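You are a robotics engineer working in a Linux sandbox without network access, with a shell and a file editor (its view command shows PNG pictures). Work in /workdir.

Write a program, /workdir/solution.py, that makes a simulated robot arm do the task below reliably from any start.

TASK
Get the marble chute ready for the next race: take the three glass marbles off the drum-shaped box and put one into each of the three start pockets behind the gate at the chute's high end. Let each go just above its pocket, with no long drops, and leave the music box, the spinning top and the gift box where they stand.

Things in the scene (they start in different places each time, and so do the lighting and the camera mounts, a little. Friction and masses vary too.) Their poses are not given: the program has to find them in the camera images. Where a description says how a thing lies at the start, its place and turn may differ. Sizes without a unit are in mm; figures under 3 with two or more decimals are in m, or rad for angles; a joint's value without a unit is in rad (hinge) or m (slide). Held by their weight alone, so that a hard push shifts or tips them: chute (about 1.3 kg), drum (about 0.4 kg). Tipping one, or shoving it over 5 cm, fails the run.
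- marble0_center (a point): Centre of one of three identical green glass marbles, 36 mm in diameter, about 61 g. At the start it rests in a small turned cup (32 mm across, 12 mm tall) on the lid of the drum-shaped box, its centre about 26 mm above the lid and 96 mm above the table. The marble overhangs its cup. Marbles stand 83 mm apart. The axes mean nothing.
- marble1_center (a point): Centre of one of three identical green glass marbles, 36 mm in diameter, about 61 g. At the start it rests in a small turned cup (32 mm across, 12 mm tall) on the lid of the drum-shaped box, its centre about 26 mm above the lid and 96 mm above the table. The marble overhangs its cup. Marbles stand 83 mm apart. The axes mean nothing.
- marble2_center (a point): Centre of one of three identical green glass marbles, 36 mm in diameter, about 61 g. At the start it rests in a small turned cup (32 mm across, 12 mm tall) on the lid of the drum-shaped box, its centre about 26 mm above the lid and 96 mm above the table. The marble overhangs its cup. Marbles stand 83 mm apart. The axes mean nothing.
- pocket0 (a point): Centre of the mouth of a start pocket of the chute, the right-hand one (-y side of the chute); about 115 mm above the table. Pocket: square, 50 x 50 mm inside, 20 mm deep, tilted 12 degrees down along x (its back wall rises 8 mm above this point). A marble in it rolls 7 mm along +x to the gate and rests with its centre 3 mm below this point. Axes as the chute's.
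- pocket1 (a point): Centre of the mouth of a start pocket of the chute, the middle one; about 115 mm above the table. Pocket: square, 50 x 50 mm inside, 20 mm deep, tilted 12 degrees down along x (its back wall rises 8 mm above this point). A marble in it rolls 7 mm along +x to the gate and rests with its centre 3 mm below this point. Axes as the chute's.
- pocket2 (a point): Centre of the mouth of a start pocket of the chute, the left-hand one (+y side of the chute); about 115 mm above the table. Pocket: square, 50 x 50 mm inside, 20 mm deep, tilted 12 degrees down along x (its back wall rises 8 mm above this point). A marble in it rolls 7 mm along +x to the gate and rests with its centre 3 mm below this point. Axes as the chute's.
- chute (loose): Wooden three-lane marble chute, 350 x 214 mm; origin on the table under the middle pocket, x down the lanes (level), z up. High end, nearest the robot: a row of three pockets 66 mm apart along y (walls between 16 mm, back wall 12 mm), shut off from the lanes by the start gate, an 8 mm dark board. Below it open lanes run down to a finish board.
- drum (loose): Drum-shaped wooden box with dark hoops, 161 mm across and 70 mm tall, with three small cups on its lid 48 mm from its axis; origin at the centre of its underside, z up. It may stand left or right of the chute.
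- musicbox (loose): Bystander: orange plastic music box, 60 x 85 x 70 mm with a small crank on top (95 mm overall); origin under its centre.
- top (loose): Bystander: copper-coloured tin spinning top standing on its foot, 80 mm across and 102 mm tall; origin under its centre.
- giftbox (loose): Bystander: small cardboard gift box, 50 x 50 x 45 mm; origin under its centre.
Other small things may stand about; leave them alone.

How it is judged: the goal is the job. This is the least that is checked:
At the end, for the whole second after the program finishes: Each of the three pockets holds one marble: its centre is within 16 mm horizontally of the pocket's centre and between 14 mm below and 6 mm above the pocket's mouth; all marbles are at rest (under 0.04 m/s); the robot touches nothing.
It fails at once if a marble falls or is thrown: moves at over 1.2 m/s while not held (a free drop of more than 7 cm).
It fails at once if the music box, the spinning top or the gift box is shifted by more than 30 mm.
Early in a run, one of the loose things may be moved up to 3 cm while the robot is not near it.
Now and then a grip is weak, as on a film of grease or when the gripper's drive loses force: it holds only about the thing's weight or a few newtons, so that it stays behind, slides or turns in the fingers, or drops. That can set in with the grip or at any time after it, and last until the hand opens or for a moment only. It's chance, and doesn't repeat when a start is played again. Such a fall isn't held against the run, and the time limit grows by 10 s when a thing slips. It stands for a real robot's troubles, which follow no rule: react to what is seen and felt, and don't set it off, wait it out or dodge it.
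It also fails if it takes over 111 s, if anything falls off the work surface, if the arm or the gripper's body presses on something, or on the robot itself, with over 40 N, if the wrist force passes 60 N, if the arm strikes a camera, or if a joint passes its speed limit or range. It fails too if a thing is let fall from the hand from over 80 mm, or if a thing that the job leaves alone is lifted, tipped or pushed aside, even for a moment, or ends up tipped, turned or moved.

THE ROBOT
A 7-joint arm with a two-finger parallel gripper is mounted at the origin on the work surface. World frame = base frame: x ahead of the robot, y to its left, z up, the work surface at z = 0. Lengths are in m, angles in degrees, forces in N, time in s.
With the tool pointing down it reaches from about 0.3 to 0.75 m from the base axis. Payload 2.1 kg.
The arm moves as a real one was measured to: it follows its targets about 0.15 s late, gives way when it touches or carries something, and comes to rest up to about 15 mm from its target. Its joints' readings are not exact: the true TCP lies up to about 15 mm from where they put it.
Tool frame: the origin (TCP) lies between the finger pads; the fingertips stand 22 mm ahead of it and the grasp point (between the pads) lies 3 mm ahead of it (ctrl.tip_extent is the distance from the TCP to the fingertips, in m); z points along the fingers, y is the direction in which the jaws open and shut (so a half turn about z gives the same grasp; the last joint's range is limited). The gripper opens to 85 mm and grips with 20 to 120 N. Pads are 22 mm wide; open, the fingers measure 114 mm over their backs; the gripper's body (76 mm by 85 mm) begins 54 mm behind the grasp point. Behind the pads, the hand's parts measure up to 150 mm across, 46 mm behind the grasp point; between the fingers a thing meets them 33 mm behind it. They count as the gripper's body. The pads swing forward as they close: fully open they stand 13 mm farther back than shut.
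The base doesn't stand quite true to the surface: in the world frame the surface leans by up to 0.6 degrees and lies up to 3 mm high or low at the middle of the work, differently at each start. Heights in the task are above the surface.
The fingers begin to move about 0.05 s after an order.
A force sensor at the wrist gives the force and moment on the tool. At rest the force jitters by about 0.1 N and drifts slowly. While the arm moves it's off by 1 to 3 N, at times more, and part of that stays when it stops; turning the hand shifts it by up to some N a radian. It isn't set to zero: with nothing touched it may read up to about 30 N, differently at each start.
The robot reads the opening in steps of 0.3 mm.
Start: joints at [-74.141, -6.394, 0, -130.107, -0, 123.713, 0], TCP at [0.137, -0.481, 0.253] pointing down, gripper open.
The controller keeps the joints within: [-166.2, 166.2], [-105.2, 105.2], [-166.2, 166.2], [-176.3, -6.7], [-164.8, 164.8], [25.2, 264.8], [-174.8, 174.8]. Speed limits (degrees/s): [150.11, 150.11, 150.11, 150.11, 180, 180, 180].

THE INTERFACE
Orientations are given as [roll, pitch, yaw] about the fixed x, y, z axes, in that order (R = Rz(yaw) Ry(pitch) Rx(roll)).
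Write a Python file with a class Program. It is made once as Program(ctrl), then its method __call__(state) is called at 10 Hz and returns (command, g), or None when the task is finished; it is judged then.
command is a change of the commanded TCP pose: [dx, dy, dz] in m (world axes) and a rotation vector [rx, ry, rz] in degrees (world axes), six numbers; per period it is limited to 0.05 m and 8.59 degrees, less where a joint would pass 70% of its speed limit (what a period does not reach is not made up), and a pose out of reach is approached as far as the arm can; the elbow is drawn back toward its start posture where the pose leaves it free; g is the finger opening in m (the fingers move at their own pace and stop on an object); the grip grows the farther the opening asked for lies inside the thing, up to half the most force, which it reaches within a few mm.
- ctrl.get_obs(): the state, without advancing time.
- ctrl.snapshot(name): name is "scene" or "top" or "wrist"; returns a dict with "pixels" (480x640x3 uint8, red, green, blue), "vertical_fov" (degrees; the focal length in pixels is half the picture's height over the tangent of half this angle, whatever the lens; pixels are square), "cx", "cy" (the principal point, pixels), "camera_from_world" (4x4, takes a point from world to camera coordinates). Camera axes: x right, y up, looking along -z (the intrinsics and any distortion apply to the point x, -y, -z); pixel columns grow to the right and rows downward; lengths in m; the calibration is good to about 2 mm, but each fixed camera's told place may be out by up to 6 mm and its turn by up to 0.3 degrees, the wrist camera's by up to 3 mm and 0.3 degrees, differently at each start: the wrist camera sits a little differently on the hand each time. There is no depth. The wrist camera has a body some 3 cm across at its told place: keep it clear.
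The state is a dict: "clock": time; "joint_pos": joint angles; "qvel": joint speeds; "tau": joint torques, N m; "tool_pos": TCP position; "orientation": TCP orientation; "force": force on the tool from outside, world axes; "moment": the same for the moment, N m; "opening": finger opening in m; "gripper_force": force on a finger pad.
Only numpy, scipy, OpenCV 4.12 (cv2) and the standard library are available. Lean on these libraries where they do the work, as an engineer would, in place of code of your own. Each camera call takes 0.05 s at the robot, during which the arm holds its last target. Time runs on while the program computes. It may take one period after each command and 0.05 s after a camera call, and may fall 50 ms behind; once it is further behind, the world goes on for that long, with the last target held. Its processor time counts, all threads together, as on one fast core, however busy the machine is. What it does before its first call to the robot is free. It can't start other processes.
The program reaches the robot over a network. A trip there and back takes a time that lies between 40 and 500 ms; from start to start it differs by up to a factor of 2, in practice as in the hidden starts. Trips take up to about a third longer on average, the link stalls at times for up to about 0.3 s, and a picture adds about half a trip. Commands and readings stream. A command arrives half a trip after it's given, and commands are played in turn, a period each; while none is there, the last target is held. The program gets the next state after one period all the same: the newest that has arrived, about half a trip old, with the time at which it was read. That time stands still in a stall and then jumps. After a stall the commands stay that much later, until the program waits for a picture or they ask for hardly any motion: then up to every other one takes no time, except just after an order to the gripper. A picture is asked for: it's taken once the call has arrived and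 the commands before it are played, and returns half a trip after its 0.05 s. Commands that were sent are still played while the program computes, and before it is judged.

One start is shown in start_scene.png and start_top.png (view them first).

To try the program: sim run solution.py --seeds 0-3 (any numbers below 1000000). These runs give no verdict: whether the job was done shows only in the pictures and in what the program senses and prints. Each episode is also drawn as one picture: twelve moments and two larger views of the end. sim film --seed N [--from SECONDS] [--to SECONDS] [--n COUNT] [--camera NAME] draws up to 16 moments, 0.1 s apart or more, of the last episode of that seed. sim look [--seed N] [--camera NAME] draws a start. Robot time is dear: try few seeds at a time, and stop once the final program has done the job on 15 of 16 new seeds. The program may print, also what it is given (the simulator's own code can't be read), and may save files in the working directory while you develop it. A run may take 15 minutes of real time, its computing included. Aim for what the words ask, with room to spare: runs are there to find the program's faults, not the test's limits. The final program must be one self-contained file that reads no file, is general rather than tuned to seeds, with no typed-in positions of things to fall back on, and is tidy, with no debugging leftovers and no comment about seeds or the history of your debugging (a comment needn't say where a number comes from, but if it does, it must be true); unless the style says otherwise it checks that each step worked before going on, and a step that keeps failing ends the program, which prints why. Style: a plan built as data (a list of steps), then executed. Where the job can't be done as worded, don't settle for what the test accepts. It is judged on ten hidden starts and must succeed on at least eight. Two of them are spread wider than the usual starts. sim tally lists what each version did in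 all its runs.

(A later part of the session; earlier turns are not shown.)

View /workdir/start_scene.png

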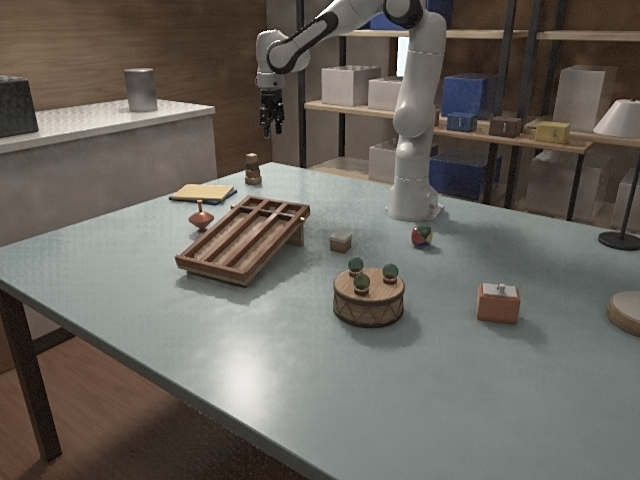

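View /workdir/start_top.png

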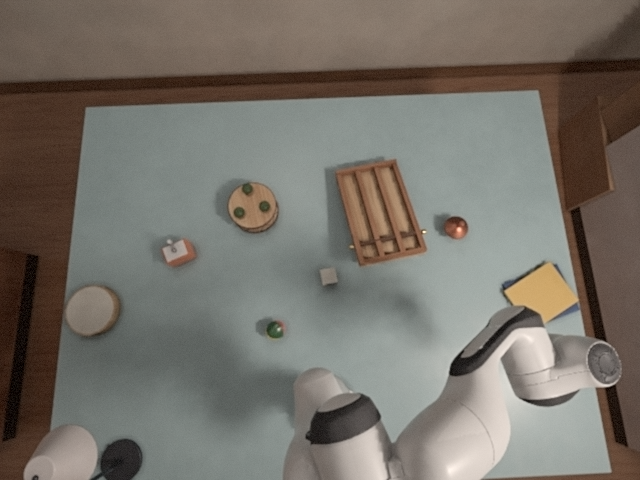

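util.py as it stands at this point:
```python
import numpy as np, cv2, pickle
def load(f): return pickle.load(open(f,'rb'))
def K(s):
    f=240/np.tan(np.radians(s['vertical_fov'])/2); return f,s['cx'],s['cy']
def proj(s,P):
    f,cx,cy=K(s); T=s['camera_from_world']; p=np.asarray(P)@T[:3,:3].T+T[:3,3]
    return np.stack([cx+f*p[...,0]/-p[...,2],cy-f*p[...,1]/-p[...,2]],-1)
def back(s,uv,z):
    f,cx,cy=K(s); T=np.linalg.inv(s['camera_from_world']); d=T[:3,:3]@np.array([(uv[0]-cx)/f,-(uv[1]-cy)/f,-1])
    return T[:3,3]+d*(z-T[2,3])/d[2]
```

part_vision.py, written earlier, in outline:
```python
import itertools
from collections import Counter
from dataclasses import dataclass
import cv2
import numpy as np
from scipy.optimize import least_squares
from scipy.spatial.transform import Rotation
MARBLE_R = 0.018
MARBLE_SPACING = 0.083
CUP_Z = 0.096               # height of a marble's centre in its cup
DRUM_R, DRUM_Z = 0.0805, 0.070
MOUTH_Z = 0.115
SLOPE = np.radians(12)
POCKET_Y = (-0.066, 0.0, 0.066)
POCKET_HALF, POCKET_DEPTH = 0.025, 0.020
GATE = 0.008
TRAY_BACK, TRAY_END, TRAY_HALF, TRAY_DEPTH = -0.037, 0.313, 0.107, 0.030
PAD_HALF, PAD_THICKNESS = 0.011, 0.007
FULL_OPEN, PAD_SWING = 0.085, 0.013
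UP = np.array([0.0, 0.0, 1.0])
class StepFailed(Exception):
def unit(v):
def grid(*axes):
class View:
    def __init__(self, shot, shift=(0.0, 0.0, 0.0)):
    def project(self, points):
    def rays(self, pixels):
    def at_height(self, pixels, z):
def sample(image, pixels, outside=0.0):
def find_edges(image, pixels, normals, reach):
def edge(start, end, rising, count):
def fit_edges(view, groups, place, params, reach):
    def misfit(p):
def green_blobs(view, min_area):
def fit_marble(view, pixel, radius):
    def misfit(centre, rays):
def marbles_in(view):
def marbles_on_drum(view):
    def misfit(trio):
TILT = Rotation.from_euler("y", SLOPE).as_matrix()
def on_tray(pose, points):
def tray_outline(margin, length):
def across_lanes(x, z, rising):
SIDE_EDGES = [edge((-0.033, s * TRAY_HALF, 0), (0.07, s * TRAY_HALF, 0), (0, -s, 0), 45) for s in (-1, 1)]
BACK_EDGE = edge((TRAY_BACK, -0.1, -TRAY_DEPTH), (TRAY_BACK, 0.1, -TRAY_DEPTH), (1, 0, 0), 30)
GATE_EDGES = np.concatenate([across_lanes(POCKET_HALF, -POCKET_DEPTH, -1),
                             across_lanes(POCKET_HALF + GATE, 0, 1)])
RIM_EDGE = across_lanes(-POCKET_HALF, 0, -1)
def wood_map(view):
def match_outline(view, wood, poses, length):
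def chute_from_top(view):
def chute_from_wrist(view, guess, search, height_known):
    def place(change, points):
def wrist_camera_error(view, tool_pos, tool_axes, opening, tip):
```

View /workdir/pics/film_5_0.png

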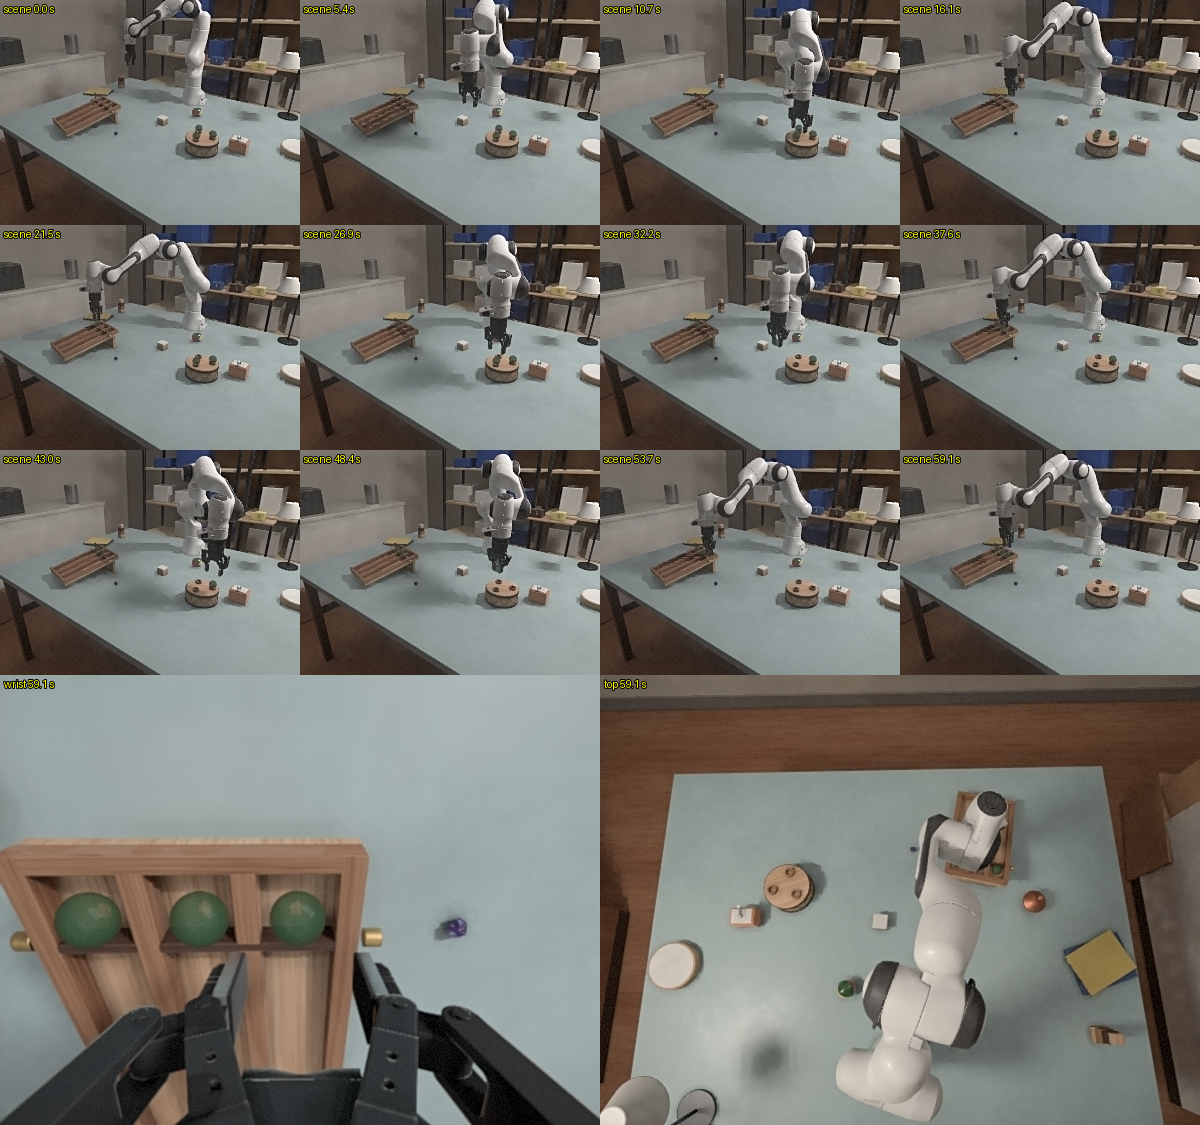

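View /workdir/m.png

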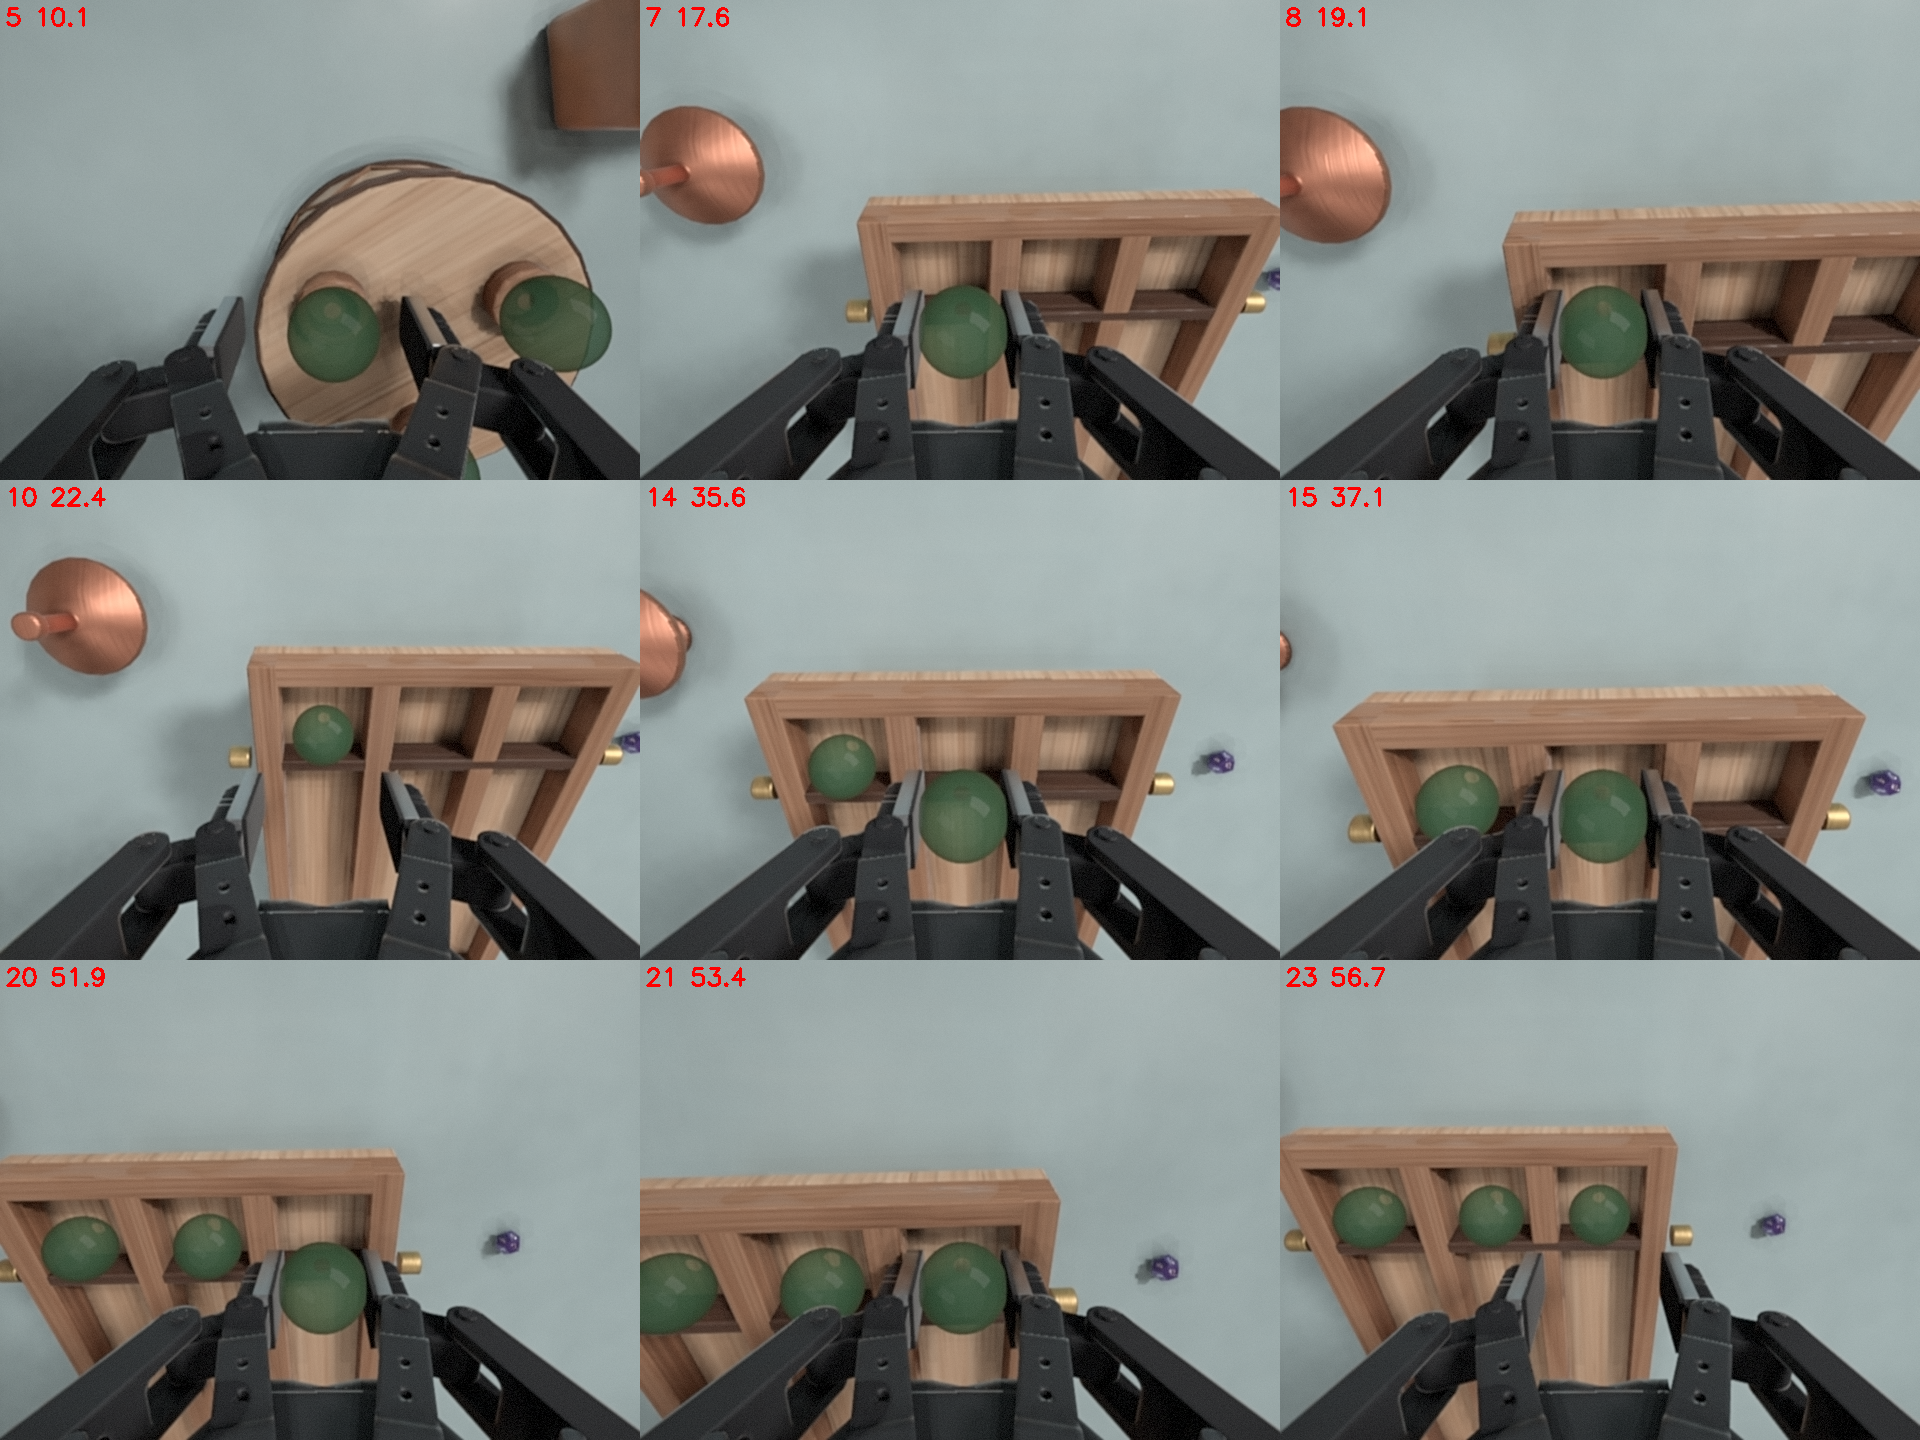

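```bash
cd /workdir; cat > t3.py <<'E'
from util import load
from part_vision import *
import sys
np.set_printoptions(precision=1,suppress=True,linewidth=200)
def fit2(view,pixel,radius,k0,k1):
    def misfit(centre, rays):
        offset = centre - view.origin
        return (np.linalg.norm(np.cross(rays, offset), axis=1) - MARBLE_R) * view.focal / np.linalg.norm(offset)
    angles = np.linspace(0, 2 * np.pi, 90, endpoint=False)
    outward = np.c_[np.cos(angles), np.sin(angles)]
    rim = pixel + radius * outward
    centre = view.origin + view.rays(pixel) * MARBLE_R * view.focal / radius
    for reach in (max(4,.3*radius),3):
        found, slope = find_edges(-view.green, rim, outward, reach)
        inner,outer=sample(view.brightness,found[:,None]+np.array([-3,4])[:,None]*outward[:,None]).T
        c=(outer-inner)/(outer+inner+1)
        rays = view.rays((found + (k0+k1*c)[:,None] * outward)[slope > .02])
        for loss in ("soft_l1", "cauchy"):
            centre = least_squares(misfit, centre, args=(rays,), loss=loss, f_scale=0.5,x_scale=0.01, max_nfev=25).x
        rim = rim - misfit(centre, view.rays(rim))[:, None] * outward
    return centre
R=[(load('data/run_b27cc9.pkl')[1],.1169),(load('data/run_27e864.pkl')[1],.1157)]
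V=[[ (View(s),s['st']) for s in p[2:]] for p,_ in R]
for k in (None,(0,3.5),(.3,3),(.5,2.5),(0,4.5)):
  print(k)
  for vs in V:
    held=[];pk=[];dr=[]
    for v,st in vs:
        T=Rotation.from_euler('xyz',st['orientation'],degrees=True)
        for b in green_blobs(v,1200):
            m=fit_marble(v,*b) if k is None else fit2(v,*b,*k)
            if m is None: continue
            l=T.inv().apply(m-st['tool_pos'])
            if st['opening']<.04 and np.linalg.norm(l)<.02: held.append(l[2]*1000)
            elif (m[1]<0)==(vs is V[0]): pk.append(m[2]*1000)
            else: dr.append(m[2]*1000)
    print(' held',np.array(held),'\n pocket',np.array(pk),'\n drum',np.array(dr))
E
python t3.py
```

```text
None
 held [ 1.3  3.9  4.  -0.9  2.8  5.   5.   5.3] 
 pocket [120.3 125.2 120.5 128.4 121.9 126.8 127.9 121.1 122.9 121.4 122.6 123.1 120.3 129.9 123.  119.8 130.1] 
 drum [107.5 104.3 104.6 104.2 103.8 103.3 104.3 103.7 104.5 103.8 106.6 103.5 106.  102.8 106.2 103.1 105.1 105.5 105.7]
 held [3.1 5.2 4.8 4.8 4.9 4.4 4.3 4.5] 
 pocket [114.7 116.4 115.8 115.8 114.1 116.3 115.6 117.4 115.  116.6 114.9 116.3 116.1 115.6 117.1 115.9 115.7 116.9] 
 drum [100.5 100.3 101.2  98.4  99.7  99.3  98.7  99.4 100.9  98.8  99.5  99.   98.1  98.8  99.  100.2  99.4  99.4]
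(0, 3.5)
 held [4.9 5.1 5.4 3.5 4.2 5.4 6.2 6.4] 
 pocket [113.9 116.3 117.2 115.2 115.8 117.9 118.7 118.1 119.  118.3 118.8 117.3 114.9 117.6 117.1 114.4 117.1] 
 drum [104.4 102.  102.4 104.3 102.4 101.6 103.2 103.2 103.4 103.2 104.8 102.  105.1 102.3 105.4 102.6 103.6 104.4 104.6]
 held [5.7 5.7 5.1 5.5 5.6 4.9 5.2 5.2] 
 pocket [110.6 112.6 113.5 113.3 109.8 112.1 112.4 114.1 113.  114.4 112.7 114.4 111.5 111.9 113.6 111.8 111.9 113.4] 
 drum [97.5 97.9 98.9 96.5 98.3 97.6 97.9 99.  99.3 98.  99.  97.4 95.9 97.7 97.7 97.8 98.5 98.4]
(0.3, 3)
 held [4.3 4.7 4.8 2.6 3.6 4.6 5.7 5.9] 
 pocket [115.9 117.9 117.9 116.8 117.4 119.  120.  119.  120.  119.2 120.  118.7 116.1 118.9 118.8 116.  118.8] 
 drum [106.  102.9 103.5 104.9 103.1 102.4 103.7 103.5 103.8 103.6 105.6 102.7 105.6 102.6 105.8 102.9 104.3 104.9 105.1]
 held [5.1 5.3 4.5 5.  5.1 4.4 4.8 4.8] 
 pocket [111.9 113.7 114.4 114.2 111.3 113.5 113.5 115.1 113.7 115.1 113.5 115.1 113.1 113.1 114.7 113.1 113.2 114.5] 
 drum [98.8 99.2 99.8 97.4 99.  97.7 98.3 99.3 99.7 98.3 99.3 98.2 96.9 98.1 98.2 98.6 98.9 98.9]
(0.5, 2.5)
 held [3.8 4.4 4.6 2.  3.3 4.3 5.4 5.7] 
 pocket [116.5 118.8 118.4 118.1 118.3 119.8 120.7 119.5 120.4 119.7 120.5 119.6 117.  119.9 119.6 116.8 119.7] 
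 drum [106.3 103.  103.6 105.2 103.3 102.6 103.9 103.5 104.  103.6 105.8 103.  105.7 102.8 105.9 103.  104.6 105.1 105.3]
 held [4.7 5.2 4.2 4.9 5.1 4.2 4.5 4.7] 
 pocket [112.6 114.4 114.8 114.7 112.1 114.3 113.9 115.6 114.1 115.5 114.  115.4 113.9 113.7 115.2 114.  113.9 115. ] 
 drum [ 99.3  99.8 100.   97.8  99.2  98.1  98.4  99.3  99.9  98.5  99.4  98.4  97.3  98.3  98.4  99.2  99.1  99. ]
(0, 4.5)
 held [4.5 4.6 4.9 3.2 3.7 5.  5.8 5.8] 
 pocket [114.2 116.6 117.6 115.7 116.  118.5 118.8 118.7 118.9 118.8 118.7 117.7 115.6 118.  117.7 114.9 117.8] 
 drum [107.5 105.1 105.5 106.4 104.4 103.6 103.8 104.  104.1 104.1 106.9 103.5 105.8 103.1 106.2 103.3 105.6 105.  105.4]
 held [5.5 5.1 4.7 4.9 5.  4.3 4.5 4.6] 
 pocket [111.6 113.5 113.9 113.8 111.  113.3 113.5 115.  113.5 115.1 113.3 115.  112.9 113.2 114.8 112.7 113.2 114.6] 
 drum [100.8 100.4 101.   98.2 100.   97.5  98.7  99.7  99.9  98.8  99.8  99.6  97.7  98.4  98.4  99.4  99.3  99.2]
```

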